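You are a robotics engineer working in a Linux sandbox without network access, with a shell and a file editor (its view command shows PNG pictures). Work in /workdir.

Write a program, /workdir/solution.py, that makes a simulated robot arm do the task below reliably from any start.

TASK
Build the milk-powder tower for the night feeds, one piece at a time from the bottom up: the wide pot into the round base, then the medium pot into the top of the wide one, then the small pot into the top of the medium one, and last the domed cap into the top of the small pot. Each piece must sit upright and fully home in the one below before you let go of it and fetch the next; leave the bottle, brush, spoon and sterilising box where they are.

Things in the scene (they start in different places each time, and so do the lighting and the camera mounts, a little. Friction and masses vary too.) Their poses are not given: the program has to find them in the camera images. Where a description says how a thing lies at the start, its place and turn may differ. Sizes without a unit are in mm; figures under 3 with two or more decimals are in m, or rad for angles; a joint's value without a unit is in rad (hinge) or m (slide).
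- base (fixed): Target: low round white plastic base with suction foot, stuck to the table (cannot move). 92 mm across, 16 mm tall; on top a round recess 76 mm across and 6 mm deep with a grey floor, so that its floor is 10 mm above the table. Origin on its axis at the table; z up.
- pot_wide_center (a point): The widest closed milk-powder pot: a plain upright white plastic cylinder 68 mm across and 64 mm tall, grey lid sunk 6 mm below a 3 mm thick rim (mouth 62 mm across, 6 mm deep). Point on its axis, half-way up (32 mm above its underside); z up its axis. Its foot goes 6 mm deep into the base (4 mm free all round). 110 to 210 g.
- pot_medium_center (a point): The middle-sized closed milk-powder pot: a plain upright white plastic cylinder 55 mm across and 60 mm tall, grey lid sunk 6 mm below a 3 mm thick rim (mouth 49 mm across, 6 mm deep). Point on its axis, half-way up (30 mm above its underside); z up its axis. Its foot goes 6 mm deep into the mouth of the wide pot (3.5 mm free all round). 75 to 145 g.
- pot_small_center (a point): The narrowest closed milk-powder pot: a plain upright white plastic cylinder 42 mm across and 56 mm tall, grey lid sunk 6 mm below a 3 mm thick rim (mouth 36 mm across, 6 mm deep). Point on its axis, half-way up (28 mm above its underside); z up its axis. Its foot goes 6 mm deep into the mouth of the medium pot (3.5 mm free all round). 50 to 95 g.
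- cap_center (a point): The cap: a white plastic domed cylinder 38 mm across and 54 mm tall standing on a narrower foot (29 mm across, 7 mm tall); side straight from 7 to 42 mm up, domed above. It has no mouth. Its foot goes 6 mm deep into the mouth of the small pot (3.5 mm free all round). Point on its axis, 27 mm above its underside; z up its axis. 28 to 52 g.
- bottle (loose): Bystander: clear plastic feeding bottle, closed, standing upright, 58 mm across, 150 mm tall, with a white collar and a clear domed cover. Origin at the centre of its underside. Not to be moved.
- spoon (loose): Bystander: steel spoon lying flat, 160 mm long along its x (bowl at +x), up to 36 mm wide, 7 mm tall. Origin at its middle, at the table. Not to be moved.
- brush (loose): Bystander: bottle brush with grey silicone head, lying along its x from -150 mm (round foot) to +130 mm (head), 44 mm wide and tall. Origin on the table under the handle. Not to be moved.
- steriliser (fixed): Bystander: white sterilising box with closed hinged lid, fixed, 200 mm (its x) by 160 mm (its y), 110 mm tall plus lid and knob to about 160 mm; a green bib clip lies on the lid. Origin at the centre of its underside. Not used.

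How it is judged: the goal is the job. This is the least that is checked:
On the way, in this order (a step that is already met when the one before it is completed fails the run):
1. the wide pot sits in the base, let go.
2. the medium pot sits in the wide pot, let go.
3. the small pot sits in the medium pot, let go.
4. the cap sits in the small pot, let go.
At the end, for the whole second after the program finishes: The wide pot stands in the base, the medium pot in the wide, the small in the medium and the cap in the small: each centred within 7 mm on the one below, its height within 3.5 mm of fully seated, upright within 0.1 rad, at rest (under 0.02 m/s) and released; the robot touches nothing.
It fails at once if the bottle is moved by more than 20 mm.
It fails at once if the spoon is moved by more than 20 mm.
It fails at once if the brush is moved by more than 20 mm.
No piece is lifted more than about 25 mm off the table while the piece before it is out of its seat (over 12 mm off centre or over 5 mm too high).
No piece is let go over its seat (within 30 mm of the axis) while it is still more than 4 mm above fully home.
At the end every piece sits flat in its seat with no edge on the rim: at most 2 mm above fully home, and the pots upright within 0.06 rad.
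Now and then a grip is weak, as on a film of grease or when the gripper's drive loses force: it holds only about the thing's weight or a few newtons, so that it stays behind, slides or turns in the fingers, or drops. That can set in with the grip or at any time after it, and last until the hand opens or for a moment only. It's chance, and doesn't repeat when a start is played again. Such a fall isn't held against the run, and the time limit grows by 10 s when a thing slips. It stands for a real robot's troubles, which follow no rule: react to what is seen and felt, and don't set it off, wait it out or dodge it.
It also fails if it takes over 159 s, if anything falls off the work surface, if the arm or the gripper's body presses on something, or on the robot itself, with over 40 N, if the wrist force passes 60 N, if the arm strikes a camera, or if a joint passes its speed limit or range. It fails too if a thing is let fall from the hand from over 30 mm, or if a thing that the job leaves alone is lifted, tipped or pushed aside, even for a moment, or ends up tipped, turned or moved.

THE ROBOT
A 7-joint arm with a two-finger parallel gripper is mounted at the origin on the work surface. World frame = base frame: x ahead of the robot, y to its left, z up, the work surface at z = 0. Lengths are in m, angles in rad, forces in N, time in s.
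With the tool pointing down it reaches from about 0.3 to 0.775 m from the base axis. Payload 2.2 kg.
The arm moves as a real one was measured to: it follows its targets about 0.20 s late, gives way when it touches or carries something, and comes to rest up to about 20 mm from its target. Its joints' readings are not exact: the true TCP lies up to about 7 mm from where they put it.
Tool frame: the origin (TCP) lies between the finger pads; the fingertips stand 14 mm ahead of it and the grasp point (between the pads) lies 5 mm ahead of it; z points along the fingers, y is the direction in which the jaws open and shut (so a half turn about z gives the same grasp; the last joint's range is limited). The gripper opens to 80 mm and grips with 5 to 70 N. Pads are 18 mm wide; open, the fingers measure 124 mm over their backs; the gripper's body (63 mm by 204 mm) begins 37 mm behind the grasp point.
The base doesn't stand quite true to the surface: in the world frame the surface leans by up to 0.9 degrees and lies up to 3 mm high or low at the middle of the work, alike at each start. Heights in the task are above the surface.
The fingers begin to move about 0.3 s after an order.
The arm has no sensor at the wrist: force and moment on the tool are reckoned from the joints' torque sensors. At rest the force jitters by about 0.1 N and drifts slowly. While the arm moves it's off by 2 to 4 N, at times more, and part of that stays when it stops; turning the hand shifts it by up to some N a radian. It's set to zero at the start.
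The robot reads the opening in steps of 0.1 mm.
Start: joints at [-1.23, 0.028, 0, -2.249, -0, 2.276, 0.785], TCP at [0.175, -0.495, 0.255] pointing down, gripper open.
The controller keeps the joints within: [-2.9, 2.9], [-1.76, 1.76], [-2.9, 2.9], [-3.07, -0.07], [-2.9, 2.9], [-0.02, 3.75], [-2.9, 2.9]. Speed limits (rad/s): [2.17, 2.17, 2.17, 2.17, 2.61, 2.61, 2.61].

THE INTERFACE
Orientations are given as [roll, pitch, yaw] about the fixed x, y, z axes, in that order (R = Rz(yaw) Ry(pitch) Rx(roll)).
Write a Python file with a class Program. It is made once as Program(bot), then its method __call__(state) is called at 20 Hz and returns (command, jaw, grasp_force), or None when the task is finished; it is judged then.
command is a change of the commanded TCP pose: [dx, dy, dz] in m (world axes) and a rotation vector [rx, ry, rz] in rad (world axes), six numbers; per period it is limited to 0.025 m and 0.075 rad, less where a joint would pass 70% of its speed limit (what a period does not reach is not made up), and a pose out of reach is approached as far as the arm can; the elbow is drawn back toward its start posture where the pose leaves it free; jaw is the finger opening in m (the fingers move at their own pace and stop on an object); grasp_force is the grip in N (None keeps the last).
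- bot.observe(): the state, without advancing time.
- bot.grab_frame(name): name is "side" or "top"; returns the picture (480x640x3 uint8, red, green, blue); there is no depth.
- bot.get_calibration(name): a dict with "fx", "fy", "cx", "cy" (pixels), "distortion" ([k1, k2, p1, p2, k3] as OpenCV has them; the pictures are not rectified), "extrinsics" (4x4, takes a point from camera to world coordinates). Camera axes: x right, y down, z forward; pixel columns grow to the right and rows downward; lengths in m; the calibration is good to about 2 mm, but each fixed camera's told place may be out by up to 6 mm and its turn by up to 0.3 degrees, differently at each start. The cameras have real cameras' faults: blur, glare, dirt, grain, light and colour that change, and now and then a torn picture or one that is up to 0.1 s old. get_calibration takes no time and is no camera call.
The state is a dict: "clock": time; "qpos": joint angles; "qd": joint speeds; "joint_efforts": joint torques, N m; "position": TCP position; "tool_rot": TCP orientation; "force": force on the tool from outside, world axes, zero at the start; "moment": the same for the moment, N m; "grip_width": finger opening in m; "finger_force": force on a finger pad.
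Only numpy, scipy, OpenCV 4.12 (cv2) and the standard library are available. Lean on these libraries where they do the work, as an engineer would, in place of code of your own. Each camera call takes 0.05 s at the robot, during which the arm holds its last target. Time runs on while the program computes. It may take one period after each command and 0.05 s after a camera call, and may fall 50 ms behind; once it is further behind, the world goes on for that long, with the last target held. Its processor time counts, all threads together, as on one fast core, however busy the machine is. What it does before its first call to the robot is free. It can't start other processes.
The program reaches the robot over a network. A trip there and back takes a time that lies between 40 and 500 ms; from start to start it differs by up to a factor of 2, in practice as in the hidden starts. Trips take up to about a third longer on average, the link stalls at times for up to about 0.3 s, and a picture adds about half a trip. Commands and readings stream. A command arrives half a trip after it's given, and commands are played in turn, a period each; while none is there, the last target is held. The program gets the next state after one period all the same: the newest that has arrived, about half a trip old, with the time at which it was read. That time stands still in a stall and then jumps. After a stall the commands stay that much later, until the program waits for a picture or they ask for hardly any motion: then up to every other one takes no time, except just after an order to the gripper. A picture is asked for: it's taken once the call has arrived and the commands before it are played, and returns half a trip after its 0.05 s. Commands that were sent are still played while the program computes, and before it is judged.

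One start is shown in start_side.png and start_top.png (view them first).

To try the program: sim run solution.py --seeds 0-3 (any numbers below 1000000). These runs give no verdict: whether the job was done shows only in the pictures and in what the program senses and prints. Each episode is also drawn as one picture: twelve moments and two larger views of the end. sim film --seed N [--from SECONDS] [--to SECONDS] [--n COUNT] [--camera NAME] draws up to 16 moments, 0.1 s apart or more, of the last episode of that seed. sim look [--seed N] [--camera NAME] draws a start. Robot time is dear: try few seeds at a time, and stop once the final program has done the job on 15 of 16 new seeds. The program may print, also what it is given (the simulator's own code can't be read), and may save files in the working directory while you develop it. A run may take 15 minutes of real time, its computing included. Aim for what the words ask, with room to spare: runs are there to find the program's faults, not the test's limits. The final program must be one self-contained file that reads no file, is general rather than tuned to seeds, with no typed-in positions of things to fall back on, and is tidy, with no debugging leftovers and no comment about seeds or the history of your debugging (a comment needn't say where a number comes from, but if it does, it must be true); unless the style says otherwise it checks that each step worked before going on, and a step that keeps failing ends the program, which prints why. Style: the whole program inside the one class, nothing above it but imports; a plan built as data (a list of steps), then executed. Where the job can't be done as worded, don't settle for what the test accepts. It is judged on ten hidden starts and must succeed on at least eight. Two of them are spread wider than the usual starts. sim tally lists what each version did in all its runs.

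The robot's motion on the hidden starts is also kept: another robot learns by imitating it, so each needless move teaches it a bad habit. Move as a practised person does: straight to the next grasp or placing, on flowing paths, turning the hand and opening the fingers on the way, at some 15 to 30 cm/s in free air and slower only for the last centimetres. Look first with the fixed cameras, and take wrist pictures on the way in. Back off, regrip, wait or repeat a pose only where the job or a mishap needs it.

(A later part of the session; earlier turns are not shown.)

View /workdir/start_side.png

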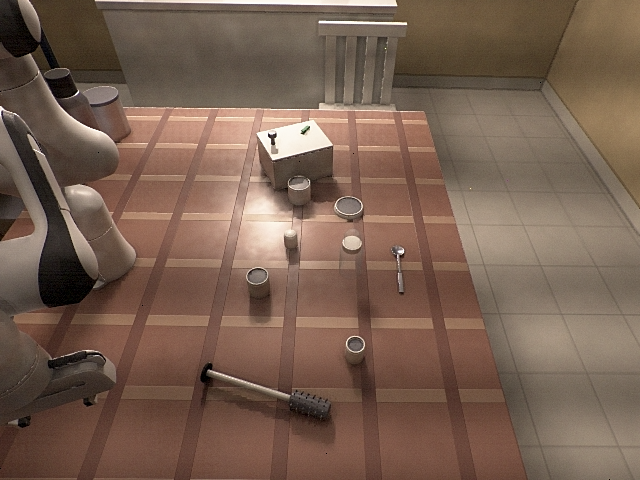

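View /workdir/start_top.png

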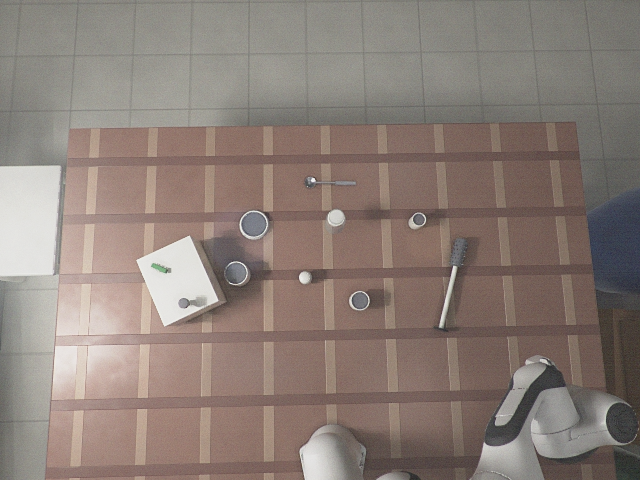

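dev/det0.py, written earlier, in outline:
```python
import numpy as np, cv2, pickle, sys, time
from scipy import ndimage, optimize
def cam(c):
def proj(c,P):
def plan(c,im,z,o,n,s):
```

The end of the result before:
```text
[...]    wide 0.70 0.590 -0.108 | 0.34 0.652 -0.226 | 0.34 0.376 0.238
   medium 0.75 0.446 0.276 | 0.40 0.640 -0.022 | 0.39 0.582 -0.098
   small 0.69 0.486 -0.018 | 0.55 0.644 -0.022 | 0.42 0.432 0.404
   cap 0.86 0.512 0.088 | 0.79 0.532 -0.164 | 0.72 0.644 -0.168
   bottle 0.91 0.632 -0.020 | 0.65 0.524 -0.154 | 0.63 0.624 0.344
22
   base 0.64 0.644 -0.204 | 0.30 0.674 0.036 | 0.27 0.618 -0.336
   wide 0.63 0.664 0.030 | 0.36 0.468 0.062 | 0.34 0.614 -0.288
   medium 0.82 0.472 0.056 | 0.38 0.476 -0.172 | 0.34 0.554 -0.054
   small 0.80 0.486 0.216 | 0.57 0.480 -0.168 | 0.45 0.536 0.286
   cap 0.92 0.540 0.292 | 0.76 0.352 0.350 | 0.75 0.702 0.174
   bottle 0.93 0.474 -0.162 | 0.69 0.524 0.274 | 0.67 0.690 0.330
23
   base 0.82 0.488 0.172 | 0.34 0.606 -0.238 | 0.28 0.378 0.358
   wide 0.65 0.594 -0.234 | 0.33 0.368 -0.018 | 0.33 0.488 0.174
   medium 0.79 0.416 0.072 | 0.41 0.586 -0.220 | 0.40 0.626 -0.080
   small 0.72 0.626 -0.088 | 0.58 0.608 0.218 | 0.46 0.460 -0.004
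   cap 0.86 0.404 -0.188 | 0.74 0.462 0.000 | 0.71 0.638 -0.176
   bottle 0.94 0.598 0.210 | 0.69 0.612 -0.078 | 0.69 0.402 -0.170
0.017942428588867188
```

```bash
cd /workdir; cat > dev/probe.py <<'E'
import numpy as np, pickle
from scipy.spatial.transform import Rotation as Ro
class Program:
    def __init__(s, bot):
        s.bot=bot; s.g=None; s.log=[]; s.pics=[]
    def __call__(s, st):
        s.st=st
        if s.g is None:
            s.p=np.array([0.175,-0.495,0.255]); s.yaw=-1.23; s.jaw=.08; s.g=s.run()
        try: c=next(s.g)
        except StopIteration:
            pickle.dump(dict(log=s.log,pics=s.pics,cal={n:s.bot.get_calibration(n) for n in('side','top')}),open('/workdir/dev/probe.pkl','wb'));return None
        s.log.append((dict(st),s.p.copy(),s.yaw))
        return c,s.jaw,20
    def mv(s,p,yaw,T,w=0):
        p0=s.p.copy();y0=s.yaw;n=int(T*20)
        for i in range(1,n+1):
            u=i/n;u=u**3*(10-15*u+6*u*u)
            q=p0+(np.array(p)-p0)*u;y=y0+(yaw-y0)*u
            c=np.r_[q-s.p,0,0,y-s.yaw];s.p=q;s.yaw=y
            yield c
        for i in range(int(w*20)): yield np.zeros(6)
    def pic(s):
        s.pics.append((s.bot.grab_frame('side'),s.bot.grab_frame('top'),s.bot.observe()))
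    def run(s):
        yield from s.mv([.518,.048,.25],-1.57,3,1); s.pic()
        yield from s.mv([.518,.048,.11],-1.57,1.2,1); s.pic()
        for d in ([.002,0,0],[.002,0,0],[-.002,0,0],[-.002,0,0],[0,.002,0],[0,.002,0],[0,-.002,0],[0,-.002,0],[0,0,.002],[0,0,.002],[0,0,-.004]):
            yield from s.mv(s.p+d,s.yaw,.1,.6)
        for y in (-.8,0,.8):
            yield from s.mv([.518,.048,.11],y,1,.7); s.pic()
        yield from s.mv([.684,-.048,.10],1.57,1.5,1); s.pic()
        yield from s.mv([.684,-.048,.20],1.57,1,1); s.pic()
        yield from s.mv([.42,.2,.20],1.57,2,1); s.pic()
E
sim run dev/probe.py --seeds 1; cd dev; cat > an.py <<'E'
import pickle,numpy as np,cv2
from det0 import *
d=pickle.load(open('probe.pkl','rb'))
np.set_printoptions(precision=2,suppress=True,linewidth=200)
for i,(st,p,y) in enumerate(d['log']):
    if i%3==0: print(i,'%.2f'%st['clock'],p*1e3,(st['position']-p)*1e3,np.array([np.sin(st['tool_rot'][0]),st['tool_rot'][1],st['tool_rot'][2]-y])*1e3,st['force'],st['moment'])
rows=[]
for k,n in enumerate(('side','top')):
    c=cam(d['cal'][n]);r=[]
    for pc in d['pics']:
        u=proj(c,pc[2]['position']);im=cv2.getRectSubPix(pc[k][...,::-1].copy(),(130,130),(round(u[0]),round(u[1])-10))
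        im=cv2.resize(im,None,fx=3.6,fy=3.6,interpolation=cv2.INTER_CUBIC);cv2.circle(im,(234,270),3,(0,0,255),-1);r.append(im)
    rows+= [np.hstack(r[:4]),np.hstack(r[4:])]
cv2.imwrite('z.png',np.vstack(rows))
E
python3 an.py
```

View /workdir/dev/z.png

```text
seed 1: ran (30.14 s)
  peaks (forces smoothed over 0.04 s; joint_speed as a share of its limit): {'wrist_N': 0.96, 'joint_speed': 0.5}
seed 1 drawn, picture: /workdir/pics/film_25_1.png
1 run
0 0.00 [ 175.02 -494.98  255.  ] [-0.28  2.32 -3.65] [-0.01  7.75  0.05] [0. 0. 0.] [ 0.   -0.01  0.  ]
3 0.12 [ 175.92 -493.55  254.99] [-1.18  0.88 -3.63] [-0.02  7.73  0.91] [ 0.18 -0.16 -0.07] [-0.01 -0.01 -0.  ]
6 0.27 [ 179.54 -487.82  254.93] [-4.83 -4.84 -3.58] [-0.01  7.77  4.44] [-0.07  0.03 -0.11] [-0.   -0.   -0.01]
9 0.42 [ 187.17 -475.73  254.82] [-12.23 -16.4   -3.94] [-0.01  8.85 12.87] [-0.94  1.4   0.08] [ 0.03  0.03 -0.06]
12 0.57 [ 199.53 -456.16  254.64] [-21.66 -32.63  -6.02] [-0.13 14.14 27.94] [ 1.01 -0.4   0.75] [-0.1  -0.01  0.11]
15 0.72 [ 216.8  -428.83  254.39] [-30.55 -50.51  -8.78] [ 0.28 22.84 40.44] [-1.64  0.07 -1.91] [ 0.08  0.07 -0.1 ]
18 0.87 [ 238.74 -394.1   254.07] [-38.33 -67.26  -9.62] [ 2.56 30.57 52.58] [-0.55  0.9  -0.89] [ 0.02  0.02 -0.01]
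21 1.02 [ 264.73 -352.95  253.69] [-45.12 -82.13  -8.97] [ 8.17 33.89 65.03] [ 0.8  -1.14  0.18] [-0.11 -0.03  0.09]
24 1.17 [ 293.89 -306.79  253.27] [-50.2  -93.61  -8.16] [12.58 34.85 75.45] [1.14 1.01 0.73] [-0.11 -0.07  0.13]
27 1.32 [ 325.13 -257.34  252.81] [ -53.37 -100.69   -7.41] [14.65 35.16 83.23] [ 0.24 -0.67  1.06] [-0.15 -0.04  0.03]
30 1.47 [ 357.21 -206.54  252.34] [ -55.23 -103.22   -6.6 ] [17.18 33.67 88.29] [ 1.66 -0.41 -0.68] [-0.02 -0.11  0.13]
33 1.62 [ 388.87 -156.43  251.88] [ -56.17 -101.47   -5.69] [20.3  29.19 90.41] [0.46 2.35 0.06] [ 0.02 -0.08  0.04]
36 1.77 [ 418.85 -108.96  251.45] [-56.29 -96.27  -4.71] [23.15 21.24 89.45] [ 0.1  0.9 -1.9] [ 0.19 -0.09  0.  ]
39 1.92 [446.01 -65.96 251.05] [-57.08 -88.04  -5.01] [24.57  8.86 85.14] [0.12 0.25 0.49] [-0.02 -0.08 -0.04]
42 2.07 [469.38 -28.97 250.71] [-58.03 -77.49  -3.32] [22.48 -7.97 77.45] [-0.47 -1.08 -1.55] [ 0.14 -0.07 -0.01]
45 2.22 [488.25   0.91 250.43] [-54.04 -63.75  -0.68] [12.89 -9.87 63.85] [0.43 0.65 1.01] [ 0.01 -0.06  0.01]
48 2.37 [502.25  23.07 250.23] [-46.9  -49.93   0.58] [ 8.14 -9.72 51.66] [-0.44  0.84 -0.61] [ 0.15 -0.06 -0.06]
51 2.52 [511.41  37.57 250.1 ] [-37.45 -36.36   0.18] [ 5.77 -8.75 40.1 ] [0.19 0.77 0.71] [ 0.04 -0.06 -0.  ]
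54 2.67 [516.25  45.24 250.03] [-27.03 -22.72  -1.24] [ 3.93 -4.82 29.3 ] [-0.81  0.07 -0.38] [ 0.09 -0.07 -0.09]
57 2.82 [517.88  47.81 250.  ] [-17.66  -9.88  -2.95] [ 2.75  0.38 20.68] [ 0.14  1.05 -0.9 ] [ 0.16 -0.1  -0.01]
60 2.97 [518.  48. 250.] [-11.05  -2.32  -4.23] [ 2.21  5.08 14.07] [-1.27  0.91  0.78] [-0.   -0.01 -0.13]
63 3.12 [518.  48. 250.] [-7.79 -0.28 -5.12] [ 2.48  8.29 10.28] [-0.09  1.44 -0.12] [ 0.06 -0.05 -0.06]
66 3.27 [518.  48. 250.] [-6.69 -0.58 -5.49] [2.75 9.69 8.56] [-0.24  0.85 -0.09] [ 0.02 -0.04 -0.04]
69 3.42 [518.  48. 250.] [-6.45 -0.85 -5.48] [2.66 9.53 7.99] [-1.04  1.37  0.31] [ 0.01 -0.02 -0.11]
72 3.57 [518.  48. 250.] [-6.4  -0.73 -5.49] [2.6  9.23 8.29] [-0.36  1.79 -0.16] [ 0.05 -0.04 -0.07]
75 3.72 [518.  48. 250.] [-6.37 -0.67 -5.51] [2.59 8.9  8.49] [-0.35  1.85 -0.67] [ 0.1  -0.05 -0.07]
78 3.87 [518.  48. 250.] [-6.35 -0.7  -5.56] [2.63 8.62 8.43] [-0.62  2.38 -1.  ] [ 0.15 -0.05 -0.1 ]
81 4.31 [518.    48.   249.29] [-6.31 -0.55 -4.9 ] [2.6  8.   8.83] [-0.92  2.44 -1.08] [ 0.16 -0.05 -0.14]
84 4.46 [518.    48.   240.97] [-6.32 -0.62  3.4 ] [2.68 7.96 8.68] [-1.39  1.99 -1.22] [ 0.17 -0.03 -0.15]
87 4.61 [518.    48.   220.62] [-6.41 -0.86 23.14] [3.9  8.1  8.17] [-1.72  1.24  0.36] [ 0.02 -0.   -0.17]
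90 4.76 [518.    48.   190.89] [-6.77 -0.73 47.58] [11.58  8.6   8.07] [-0.69  1.12  2.37] [-0.09  0.03 -0.08]
93 4.91 [518.    48.   158.53] [-5.17 -0.75 63.92] [12.35  8.05  7.7 ] [-1.15 -0.38 -0.16] [ 0.08 -0.06 -0.09]
96 5.06 [518.    48.   131.31] [-4.97 -1.22 62.52] [13.49  7.38  7.35] [-1.24  0.53 -1.02] [ 0.13 -0.08 -0.11]
99 5.21 [518.    48.   114.97] [-5.64 -1.59 45.48] [16.95  7.91  7.13] [1.05 1.54 0.  ] [ 0.02 -0.09  0.05]
102 5.36 [518.   48.  110.1] [-6.02 -1.53 21.22] [20.88  9.79  6.64] [ 0.11 -0.43 -0.83] [-0.   -0.1   0.01]
105 5.51 [518.  48. 110.] [-6.89 -1.26  2.13] [24.11 11.84  6.06] [-0.3   0.99 -0.73] [ 0.01 -0.07 -0.05]
108 5.66 [518.  48. 110.] [-7.41 -1.   -4.87] [25.12 11.86  6.44] [-2.03  0.88 -0.37] [ 0.02 -0.02 -0.17]
111 5.81 [518.  48. 110.] [-6.91 -0.9  -5.03] [23.11  9.24  7.72] [-1.2  -0.41  0.65] [-0.06 -0.03 -0.08]
114 5.96 [518.  48. 110.] [-6.66 -0.93 -5.14] [22.3   6.57  8.84] [-2.13  0.72  0.64] [-0.02 -0.01 -0.18]
117 6.11 [518.  48. 110.] [-6.53 -1.21 -5.28] [21.9   3.89  9.45] [-1.65  0.83  0.26] [ 0.02 -0.04 -0.14]
120 6.26 [518.  48. 110.] [-6.43 -1.46 -5.42] [21.53  1.36 10.15] [-2.77  1.34  0.35] [ 0.02  0.   -0.26]
123 6.41 [518.  48. 110.] [-6.33 -1.68 -5.53] [21.22 -1.05 10.78] [-3.3   1.22  0.28] [ 0.02  0.01 -0.29]
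126 6.85 [520.  48. 110.] [-8.22 -1.9  -5.78] [20.82 -5.53 12.33] [-0.65  1.93  0.35] [ 0.04 -0.05 -0.1 ]
129 7.00 [520.  48. 110.] [-7.8  -2.11 -5.54] [20.04 -6.01 12.02] [1.19 1.57 1.17] [-0.03 -0.07  0.07]
132 7.15 [520.  48. 110.] [-6.71 -2.32 -4.91] [18.05 -6.58 10.24] [-0.54  0.09  0.3 ] [ 0.01 -0.06 -0.06]
135 7.30 [520.  48. 110.] [-6.42 -2.11 -4.8 ] [17.61 -6.88  8.46] [-1.37 -0.11 -0.05] [ 0.02 -0.04 -0.1 ]
138 7.45 [521.  48. 110.] [-7.45 -1.9  -4.89] [17.87 -7.21  6.72] [-2.03 -0.03  0.3 ] [-0.   -0.   -0.18]
141 7.60 [522.  48. 110.] [-8.48 -1.78 -4.98] [18.07 -7.52  4.96] [-1.89  0.32  0.48] [-0.    0.   -0.17]
144 7.75 [522.  48. 110.] [-7.67 -1.77 -4.51] [16.61 -7.84  3.11] [ 0.22 -0.15  1.71] [-0.11 -0.04  0.02]
147 7.90 [522.  48. 110.] [-6.81 -1.75 -3.98] [15.03 -8.04  1.21] [0.17 0.06 0.83] [-0.03 -0.06 -0.  ]
150 8.05 [522.  48. 110.] [-6.71 -1.62 -3.97] [14.94 -8.27 -0.27] [ 0.32 -0.55  1.42] [-0.1  -0.05  0.03]
153 8.20 [520.  48. 110.] [-4.75 -1.55 -4.04] [15.09 -8.5  -1.77] [0.68 0.11 1.73] [-0.11 -0.04  0.05]
156 8.35 [520.  48. 110.] [-4.79 -1.47 -4.11] [15.27 -8.73 -3.1 ] [-0.   -0.43  1.59] [-0.1  -0.02  0.01]
159 8.50 [520.  48. 110.] [-4.85 -1.28 -4.18] [15.46 -8.86 -4.29] [-0.23  0.04  1.68] [-0.1  -0.02 -0.02]
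162 8.65 [520.  48. 110.] [-4.88 -1.15 -4.25] [15.61 -9.01 -5.48] [-0.72  0.19  1.53] [-0.08 -0.02 -0.06]
165 8.80 [520.  48. 110.] [-4.89 -1.12 -4.28] [15.66 -9.16 -6.19] [-0.87  0.56  1.46] [-0.07 -0.01 -0.08]
168 8.95 [518.  48. 110.] [-2.92 -1.14 -4.32] [15.79 -9.18 -6.37] [-1.12  0.45  1.58] [-0.09  0.01 -0.1 ]
171 9.10 [518.  48. 110.] [-2.93 -1.12 -4.36] [15.93 -9.14 -6.47] [-0.89  0.11  1.42] [-0.08 -0.01 -0.07]
174 9.25 [518.  48. 110.] [-2.99 -0.99 -4.41] [16.09 -9.1  -6.47] [-0.72  0.22  1.82] [-0.11 -0.   -0.07]
177 9.40 [518.  48. 110.] [-3.   -0.96 -4.44] [16.19 -9.13 -6.44] [-1.1   0.56  1.62] [-0.09 -0.   -0.11]
180 9.55 [518.  49. 110.] [-3.02 -1.96 -4.48] [16.29 -9.14 -6.41] [-0.81  0.55  1.75] [-0.09 -0.01 -0.08]
183 9.70 [518.  50. 110.] [-3.03 -2.98 -4.51] [16.37 -9.14 -6.46] [-0.72  0.65  2.01] [-0.11 -0.01 -0.08]
186 9.85 [518.  50. 110.] [-3.1  -2.15 -4.52] [16.42 -9.07 -5.75] [-1.89 -0.06  1.16] [-0.06  0.01 -0.14]
189 10.00 [518.  50. 110.] [-3.24 -0.98 -4.55] [16.53 -8.9  -4.72] [-1.78 -0.26 -0.97] [ 0.11 -0.04 -0.15]
192 10.15 [518.  50. 110.] [-3.27 -0.8  -4.58] [16.6  -9.02 -5.17] [-0.84 -0.41  0.06] [ 0.02 -0.04 -0.06]
195 10.30 [518.  52. 110.] [-3.25 -2.97 -4.59] [16.6  -9.24 -6.  ] [-0.44 -0.57 -0.64] [ 0.07 -0.07 -0.03]
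198 10.45 [518.  52. 110.] [-3.26 -2.96 -4.61] [16.64 -9.29 -6.29] [-0.16 -0.44  0.32] [-0.01 -0.06 -0.01]
201 10.60 [518.  52. 110.] [-3.41 -1.74 -4.63] [16.75 -9.06 -4.93] [ 0.82  1.06 -1.15] [ 0.16 -0.11  0.03]
204 10.75 [518.  52. 110.] [-3.48 -0.88 -4.63] [16.75 -8.94 -4.27] [ 0.65 -0.26 -0.67] [ 0.09 -0.1   0.06]
207 10.90 [518.  52. 110.] [-3.48 -0.9  -4.63] [16.77 -9.11 -4.83] [ 1.35 -0.1  -0.31] [ 0.06 -0.11  0.11]
210 11.05 [518.  50. 110.] [-3.5   0.92 -4.68] [16.84 -9.29 -5.63] [ 1.39  0.48 -0.7 ] [ 0.1  -0.13  0.1 ]
213 11.20 [518.  50. 110.] [-3.43  0.52 -4.67] [16.81 -9.33 -6.05] [ 0.76 -0.03 -0.23] [ 0.06 -0.1   0.05]
216 11.35 [518.  50. 110.] [-3.33 -0.79 -4.71] [16.92 -9.46 -6.43] [ 0.93 -0.19 -0.91] [ 0.09 -0.11  0.07]
219 11.50 [518.  50. 110.] [-3.3  -1.28 -4.72] [17.   -9.42 -6.54] [ 1.31 -0.52  0.03] [ 0.   -0.1   0.12]
222 11.65 [518.  49. 110.] [-3.32 -0.16 -4.74] [17.04 -9.35 -6.5 ] [ 1.29 -0.61 -0.35] [ 0.04 -0.11  0.11]
225 11.80 [518.  48. 110.] [-3.33  1.   -4.73] [17.03 -9.35 -6.35] [ 0.69 -0.65 -1.  ] [ 0.1  -0.11  0.07]
228 11.95 [518.  48. 110.] [-3.25  0.21 -4.74] [17.04 -9.34 -6.2 ] [ 1.07 -0.84 -0.76] [ 0.08 -0.12  0.11]
231 12.10 [518.  48. 110.] [-3.16 -0.94 -4.76] [17.09 -9.53 -6.41] [ 0.63 -1.16  0.16] [-0.02 -0.08  0.08]
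234 12.25 [518.  48. 110.] [-3.14 -1.16 -4.75] [17.14 -9.4  -6.47] [ 0.74 -0.68  0.07] [ 0.02 -0.08  0.07]
237 12.40 [518.  48. 112.] [-3.15 -1.05 -6.76] [17.14 -9.32 -6.38] [ 0.52 -0.96  0.25] [-0.01 -0.07  0.06]
240 12.55 [518.  48. 112.] [-3.15 -0.97 -6.75] [17.15 -9.31 -6.36] [ 0.32 -0.68  1.04] [-0.06 -0.05  0.04]
243 12.70 [518.  48. 112.] [-3.14 -0.97 -6.75] [17.16 -9.26 -6.35] [ 0.09 -0.3   1.28] [-0.07 -0.04  0.01]
246 12.85 [518.  48. 112.] [-3.15 -0.97 -6.76] [17.17 -9.24 -6.33] [ 0.12 -0.24  1.23] [-0.08 -0.04  0.01]
249 13.00 [518.  48. 112.] [-3.16 -0.97 -6.77] [17.18 -9.26 -6.25] [ 0.13 -0.45  1.13] [-0.07 -0.05  0.01]
252 13.15 [518.  48. 114.] [-3.18 -0.98 -8.79] [17.26 -9.26 -6.31] [ 0.02 -0.46  1.22] [-0.08 -0.03  0.01]
255 13.30 [518.  48. 114.] [-3.18 -0.99 -8.79] [17.25 -9.25 -6.37] [ 0.03 -0.26  1.36] [-0.07 -0.04  0.01]
258 13.45 [518.  48. 114.] [-3.19 -0.98 -8.8 ] [17.3  -9.22 -6.31] [ 0.2  -0.35  1.41] [-0.09 -0.03  0.03]
261 13.60 [518.  48. 114.] [-3.19 -0.98 -8.81] [17.3  -9.22 -6.31] [ 0.24 -0.28  1.44] [-0.09 -0.04  0.03]
264 13.75 [518.  48. 112.] [-3.18 -0.99 -6.79] [17.3  -9.23 -6.29] [ 0.23 -0.2   1.3 ] [-0.07 -0.05  0.02]
267 13.90 [518.  48. 110.] [-3.19 -0.98 -4.81] [17.34 -9.24 -6.3 ] [ 0.19 -0.09  1.19] [-0.07 -0.04  0.01]
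270 14.05 [518.  48. 110.] [-3.19 -0.99 -4.8 ] [17.31 -9.31 -6.26] [ 0.28 -0.09  1.27] [-0.08 -0.03  0.01]
273 14.20 [518.  48. 110.] [-3.17 -0.99 -4.8 ] [17.27 -9.34 -6.31] [0.36 0.   1.23] [-0.07 -0.05  0.02]
276 14.35 [518.  48. 110.] [-3.17 -0.98 -4.79] [17.26 -9.34 -6.34] [ 0.27 -0.08  1.29] [-0.09 -0.05  0.02]
279 14.50 [518.  48. 110.] [-3.18 -0.99 -4.8 ] [ 17.29  -9.34 -12.97] [0.1  0.01 1.15] [-0.07 -0.04  0.01]
282 14.65 [518.  48. 110.] [-3.19 -0.99 -4.82] [ 17.35  -9.37 -85.81] [0.12 0.03 1.31] [-0.06 -0.04 -0.  ]
285 14.80 [518.  48. 110.] [-3.19 -0.97 -4.82] [  17.47   -9.09 -234.81] [0.21 0.33 0.67] [-0.01 -0.06 -0.01]
288 14.95 [518.  48. 110.] [-3.17 -0.97 -4.8 ] [  18.06   -7.75 -371.69] [-0.05  0.66  0.04] [ 0.05 -0.07 -0.05]
291 15.10 [518.  48. 110.] [-3.31  0.53 -4.76] [  18.56   -2.3  -409.43] [-1.35 -1.78  2.26] [-0.19 -0.02 -0.11]
294 15.25 [518.  48. 110.] [-3.34  2.05 -4.54] [  16.47    6.11 -323.97] [ 1.81  1.35 -1.67] [ 0.21 -0.09  0.17]
297 15.40 [518.  48. 110.] [-3.15  1.32 -4.28] [  13.82    9.94 -173.02] [ 0.89  2.77 -0.77] [ 0.16 -0.06  0.16]
300 15.55 [518.  48. 110.] [-2.97  0.35 -4.12] [ 11.91  11.75 -70.1 ] [ 0.68  2.7  -1.36] [ 0.21 -0.03  0.17]
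303 15.70 [518.  48. 110.] [-2.97  0.24 -4.11] [ 11.33  12.32 -32.91] [ 0.15  1.87 -0.42] [ 0.12 -0.05  0.09]
306 15.85 [518.  48. 110.] [-2.98  0.28 -4.11] [ 11.21  12.45 -21.92] [-0.28  2.9  -1.21] [0.2  0.01 0.08]
309 16.00 [518.  48. 110.] [-2.98  0.27 -4.12] [ 11.16  12.5  -18.25] [-1.01  2.39 -0.94] [0.16 0.01 0.02]
312 16.15 [518.  48. 110.] [-2.97  0.28 -4.11] [ 11.14  12.5  -17.49] [-0.9   1.74 -0.67] [ 0.13  0.   -0.  ]
315 16.59 [518.  48. 110.] [-2.94  0.26 -4.08] [ 11.05  12.51 -61.27] [-1.14  1.97 -0.24] [ 0.1  -0.   -0.01]
318 16.74 [518.  48. 110.] [-2.97  0.28 -4.09] [  11.01   12.6  -196.21] [-0.91  1.98  0.3 ] [ 0.06 -0.02 -0.01]
321 16.89 [518.  48. 110.] [-2.96  0.25 -4.09] [  10.3    13.15 -354.12] [ 1.52  1.3  -0.66] [ 0.12 -0.05  0.13]
324 17.04 [518.  48. 110.] [-2.99  0.7  -4.06] [   9.04   13.77 -432.29] [1.96 3.66 0.6 ] [ 0.09 -0.13  0.3 ]
327 17.19 [518.  48. 110.] [-2.94  1.98 -3.72] [   6.41   14.02 -379.92] [ 2.69  5.22 -2.17] [0.29 0.02 0.46]
330 17.34 [518.  48. 110.] [-2.65  1.62 -3.19] [   2.92   13.76 -231.84] [ 2.74  3.54 -3.09] [0.26 0.09 0.4 ]
333 17.49 [518.  48. 110.] [-2.41  0.53 -2.88] [  0.27  13.38 -98.7 ] [ 1.97  4.15 -0.17] [ 0.16 -0.06  0.41]
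336 17.64 [518.  48. 110.] [-2.35  0.18 -2.84] [ -0.75  13.28 -41.19] [ 1.45  5.59 -0.69] [ 0.22 -0.02  0.48]
339 17.79 [518.  48. 110.] [-2.38  0.2  -2.86] [ -0.99  13.34 -23.68] [1.76 7.31 0.13] [ 0.24 -0.09  0.62]
342 17.94 [518.  48. 110.] [-2.35  0.22 -2.84] [ -1.07  13.29 -17.78] [1.46 6.64 0.5 ] [ 0.22 -0.1   0.56]
345 18.09 [518.  48. 110.] [-2.37  0.23 -2.85] [ -1.1   13.31 -15.16] [1.14 6.49 0.16] [ 0.22 -0.06  0.54]
348 18.53 [518.  48. 110.] [-2.43 -0.03 -3.05] [  1.35  13.41 -33.13] [0.8  4.6  0.96] [ 0.15 -0.11  0.38]
351 18.68 [518.  48. 110.] [-2.45 -0.08 -3.09] [   1.74   13.45 -140.15] [1.58 4.41 0.6 ] [ 0.16 -0.1   0.37]
354 18.83 [518.  48. 110.] [-2.46 -0.06 -3.13] [   1.68   13.54 -301.99] [1.99 3.74 0.77] [ 0.13 -0.13  0.31]
357 18.98 [518.  48. 110.] [-2.46 -0.07 -3.13] [   0.23   13.66 -416.55] [2.96 4.91 1.09] [ 0.16 -0.19  0.41]
360 19.13 [518.  48. 110.] [-2.46  0.87 -2.96] [  -3.03   12.89 -410.75] [0.17 4.98 0.65] [ 0.17 -0.07  0.41]
363 19.28 [518.  48. 110.] [-2.32  1.8  -2.44] [  -5.72   10.49 -285.97] [ 3.62  6.01 -1.25] [ 0.17 -0.02  0.42]
366 19.43 [518.  48. 110.] [-2.05  1.03 -2.02] [  -7.26    8.16 -134.23] [-0.13  6.1  -0.5 ] [0.18 0.03 0.49]
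369 19.58 [518.  48. 110.] [-1.94  0.33 -1.92] [ -8.06   7.12 -53.27] [ 0.26  5.53 -0.29] [0.15 0.01 0.43]
372 19.73 [518.  48. 110.] [-1.93  0.32 -1.93] [ -8.26   6.92 -26.85] [-1.79  6.1  -0.37] [0.16 0.08 0.53]
375 19.88 [518.  48. 110.] [-1.94  0.34 -1.93] [ -8.35   6.86 -18.28] [-0.92  4.67 -1.44] [0.08 0.13 0.38]
378 20.03 [518.  48. 110.] [-1.94  0.26 -1.95] [ -8.3    6.92 -14.8 ] [-0.68  5.15 -0.66] [0.13 0.07 0.39]
381 20.48 [518.44  47.74 109.97] [-2.52 -0.06 -2.38] [ -5.13  10.71 -12.02] [ 0.08  5.8  -1.91] [0.11 0.14 0.41]
384 20.63 [523.89  44.59 109.65] [-8.    3.07 -2.1 ] [ -4.99  10.96 -36.91] [ 0.3   5.01 -1.19] [0.12 0.07 0.34]
387 20.78 [538.23  36.3  108.78] [-22.32  10.47  -1.38] [ -4.08  12.12 -97.26] [-0.39  4.48  0.54] [ 0.17 -0.01  0.33]
390 20.93 [561.43  22.89 107.38] [-43.52  20.77   0.33] [  -1.75   11.65 -175.68] [-0.23  7.62  0.58] [0.29 0.03 0.5 ]
393 21.08 [590.66   5.98 105.62] [-61.01  31.27   3.43] [   7.03    4.39 -245.9 ] [-0.52  7.47 -0.39] [0.23 0.1  0.47]
396 21.23 [621.51 -11.86 103.76] [-71.46  38.21   5.96] [  10.11    0.48 -287.97] [-2.25  9.38  1.1 ] [0.36 0.06 0.65]
399 21.38 [649.16 -27.85 102.1 ] [-72.    37.5    7.44] [   9.18   -2.03 -291.42] [-1.09  7.28  1.42] [0.29 0.   0.47]
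402 21.53 [669.6  -39.67 100.87] [-62.84  29.91   7.07] [   8.67   -1.19 -251.92] [0.34 7.87 1.04] [ 0.25 -0.03  0.35]
405 21.68 [680.81 -46.16 100.19] [-46.74  18.95   4.7 ] [   7.46    1.46 -180.83] [-1.48  7.06 -0.04] [0.12 0.04 0.45]
408 21.83 [683.94 -47.97 100.  ] [-28.43   8.74   1.24] [   5.55    1.41 -102.  ] [-1.38  8.37  1.58] [ 0.28 -0.02  0.43]
411 21.98 [684. -48. 100.] [-14.8    2.91  -2.07] [  4.35  -0.59 -47.03] [-2.04  5.68 -2.58] [-0.11  0.11  0.37]
414 22.13 [684. -48. 100.] [-8.46  1.42 -4.14] [  4.11  -1.81 -24.13] [-2.99  6.39 -0.76] [0.07 0.09 0.43]
417 22.28 [684. -48. 100.] [-6.48  0.94 -4.68] [  4.13  -2.09 -16.38] [-1.84  5.61  1.14] [0.2  0.03 0.29]
420 22.43 [684. -48. 100.] [-5.95  0.76 -4.33] [  4.39  -1.95 -12.99] [-2.89  7.02  0.57] [0.2  0.08 0.41]
423 22.58 [684. -48. 100.] [-5.8   0.14 -4.28] [  4.45   0.6  -10.71] [-2.9   7.77  1.66] [0.31 0.06 0.43]
426 22.73 [684. -48. 100.] [-5.83 -0.33 -4.53] [ 3.92  4.21 -8.99] [-2.35  7.8   0.58] [0.23 0.07 0.37]
429 22.88 [684. -48. 100.] [-5.81 -0.29 -4.69] [ 3.46  5.2  -8.47] [-1.65  8.15  1.39] [0.3  0.03 0.32]
432 23.32 [684.   -48.   102.66] [-5.61 -0.07 -7.55] [ 3.01  5.95 -7.84] [-2.02  8.38  1.59] [0.34 0.04 0.36]
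435 23.48 [684.   -48.   116.31] [ -5.56  -0.19 -21.17] [ 3.08  5.7  -7.95] [-1.84  8.85  1.92] [0.37 0.03 0.36]
438 23.62 [684.   -48.   140.69] [ -4.55  -0.41 -44.27] [ 3.49  5.   -8.23] [-2.28  7.38  0.24] [0.21 0.08 0.34]
441 23.77 [684.   -48.   168.26] [ -1.89  -0.54 -64.26] [ 2.78  4.35 -8.29] [-1.67  7.19 -1.15] [0.14 0.08 0.3 ]
444 23.93 [684.   -48.   189.65] [  0.8   -0.84 -64.83] [ 2.64  4.93 -8.47] [-1.15  6.91 -1.29] [0.1  0.07 0.27]
447 24.07 [684.   -48.   199.14] [  2.34  -1.04 -44.85] [ 4.33  6.26 -8.79] [-1.51  5.53 -0.96] [0.02 0.09 0.26]
450 24.23 [684. -48. 200.] [  2.    -0.95 -20.3 ] [ 6.37  7.58 -9.03] [-2.79  6.77  0.47] [0.11 0.11 0.38]
453 24.38 [684. -48. 200.] [ 0.97 -0.66 -8.18] [ 6.79  8.27 -8.88] [-2.7   8.81  0.29] [0.17 0.12 0.43]
456 24.52 [684. -48. 200.] [ 0.48 -0.73 -7.17] [ 4.94  8.74 -8.7 ] [-2.07  7.82 -1.05] [0.09 0.13 0.33]
459 24.68 [684. -48. 200.] [ 0.29 -0.92 -7.37] [ 4.    9.03 -8.71] [-1.62  8.02 -0.72] [0.14 0.09 0.32]
462 24.82 [684. -48. 200.] [ 0.25 -0.95 -7.47] [ 3.69  9.1  -8.69] [-1.83  7.92 -0.64] [0.14 0.09 0.33]
465 24.98 [684. -48. 200.] [ 0.23 -0.93 -7.56] [ 3.5   9.11 -8.71] [-1.63  7.62 -0.76] [0.12 0.08 0.3 ]
468 25.12 [684. -48. 200.] [ 0.19 -0.93 -7.65] [ 3.3   9.13 -8.72] [-1.21  7.89 -0.39] [0.16 0.06 0.28]
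471 25.57 [683.69 -47.71 200.  ] [ 0.47 -1.18 -7.78] [ 3.01  9.36 -8.57] [-1.28  8.13 -0.26] [0.17 0.06 0.29]
474 25.72 [679.76 -44.02 200.  ] [ 4.38 -4.89 -7.81] [ 2.93  9.35 -8.64] [-0.88  8.33 -0.28] [0.18 0.05 0.25]
477 25.87 [668.71 -33.64 200.  ] [ 15.47 -14.86  -7.81] [ 2.95  9.02 -8.61] [-1.57  8.13 -0.45] [0.14 0.08 0.31]
480 26.02 [649.25 -15.36 200.  ] [ 33.69 -29.67  -9.11] [-0.4  7.4 -5.2] [-1.57  4.8  -0.04] [0.06 0.01 0.28]
483 26.17 [621.92  10.32 200.  ] [ 52.79 -45.42 -11.86] [-13.86   4.53   6.43] [-1.64  7.51  0.  ] [0.15 0.01 0.35]
486 26.32 [588.57  41.64 200.  ] [ 71.09 -58.77 -12.77] [-20.09   3.87  15.56] [ 0.49  7.95 -0.02] [ 0.15 -0.07  0.19]
489 26.47 [552.  76. 200.] [ 84.55 -66.7  -12.66] [-22.75   5.92  18.6 ] [-1.48  5.69 -2.33] [-0.08  0.03  0.29]
492 26.62 [515.43 110.36 200.  ] [ 90.08 -67.2  -12.12] [-25.38   6.39  20.59] [-1.21  5.52  0.33] [ 0.17 -0.03  0.24]
495 26.77 [482.08 141.68 200.  ] [ 86.72 -61.45 -11.37] [-27.88   7.17  22.69] [-0.61  6.67  1.55] [ 0.3  -0.06  0.18]
498 26.92 [454.75 167.36 200.  ] [ 75.21 -51.02 -10.61] [-29.69   8.56  24.36] [-1.76  7.22 -1.45] [0.09 0.06 0.26]
501 27.07 [435.29 185.64 200.  ] [ 58.   -37.81  -9.76] [-29.89  10.69  25.11] [-2.08  6.93  0.27] [0.25 0.07 0.25]
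504 27.22 [424.24 196.02 200.  ] [ 38.41 -23.88  -8.94] [-28.53  13.21  24.93] [-1.85  6.29  0.16] [0.25 0.06 0.21]
507 27.37 [420.31 199.71 200.  ] [ 20.33 -11.65  -8.21] [-26.18  15.6   23.79] [-2.9   7.25 -0.57] [0.22 0.11 0.31]
510 27.52 [420. 200. 200.] [ 7.99 -4.07 -7.55] [-23.6   17.27  22.02] [-2.88  7.75  0.95] [0.34 0.08 0.35]
513 27.67 [420. 200. 200.] [ 2.92 -1.78 -7.17] [-21.74  17.95  20.55] [-2.02  6.71  0.7 ] [0.28 0.04 0.27]
516 27.82 [420. 200. 200.] [ 1.93 -1.78 -7.14] [-20.97  18.08  19.52] [-1.63  7.45  1.25] [0.33 0.02 0.27]
519 27.97 [420. 200. 200.] [ 2.08 -2.3  -7.24] [-20.89  18.01  18.39] [-1.6   8.38  0.49] [0.3  0.02 0.3 ]
522 28.12 [420. 200. 200.] [ 2.16 -2.45 -7.24] [-20.84  17.88  17.98] [-1.01  7.65  0.47] [ 0.28 -0.    0.25]
525 28.27 [420. 200. 200.] [ 2.15 -2.4  -7.22] [-20.82  17.81  18.08] [-0.69  7.44  0.21] [0.24 0.   0.21]
528 28.42 [420. 200. 200.] [ 2.09 -2.32 -7.23] [-20.88  17.79  18.17] [-0.5   6.97  0.11] [0.22 0.   0.18]
```

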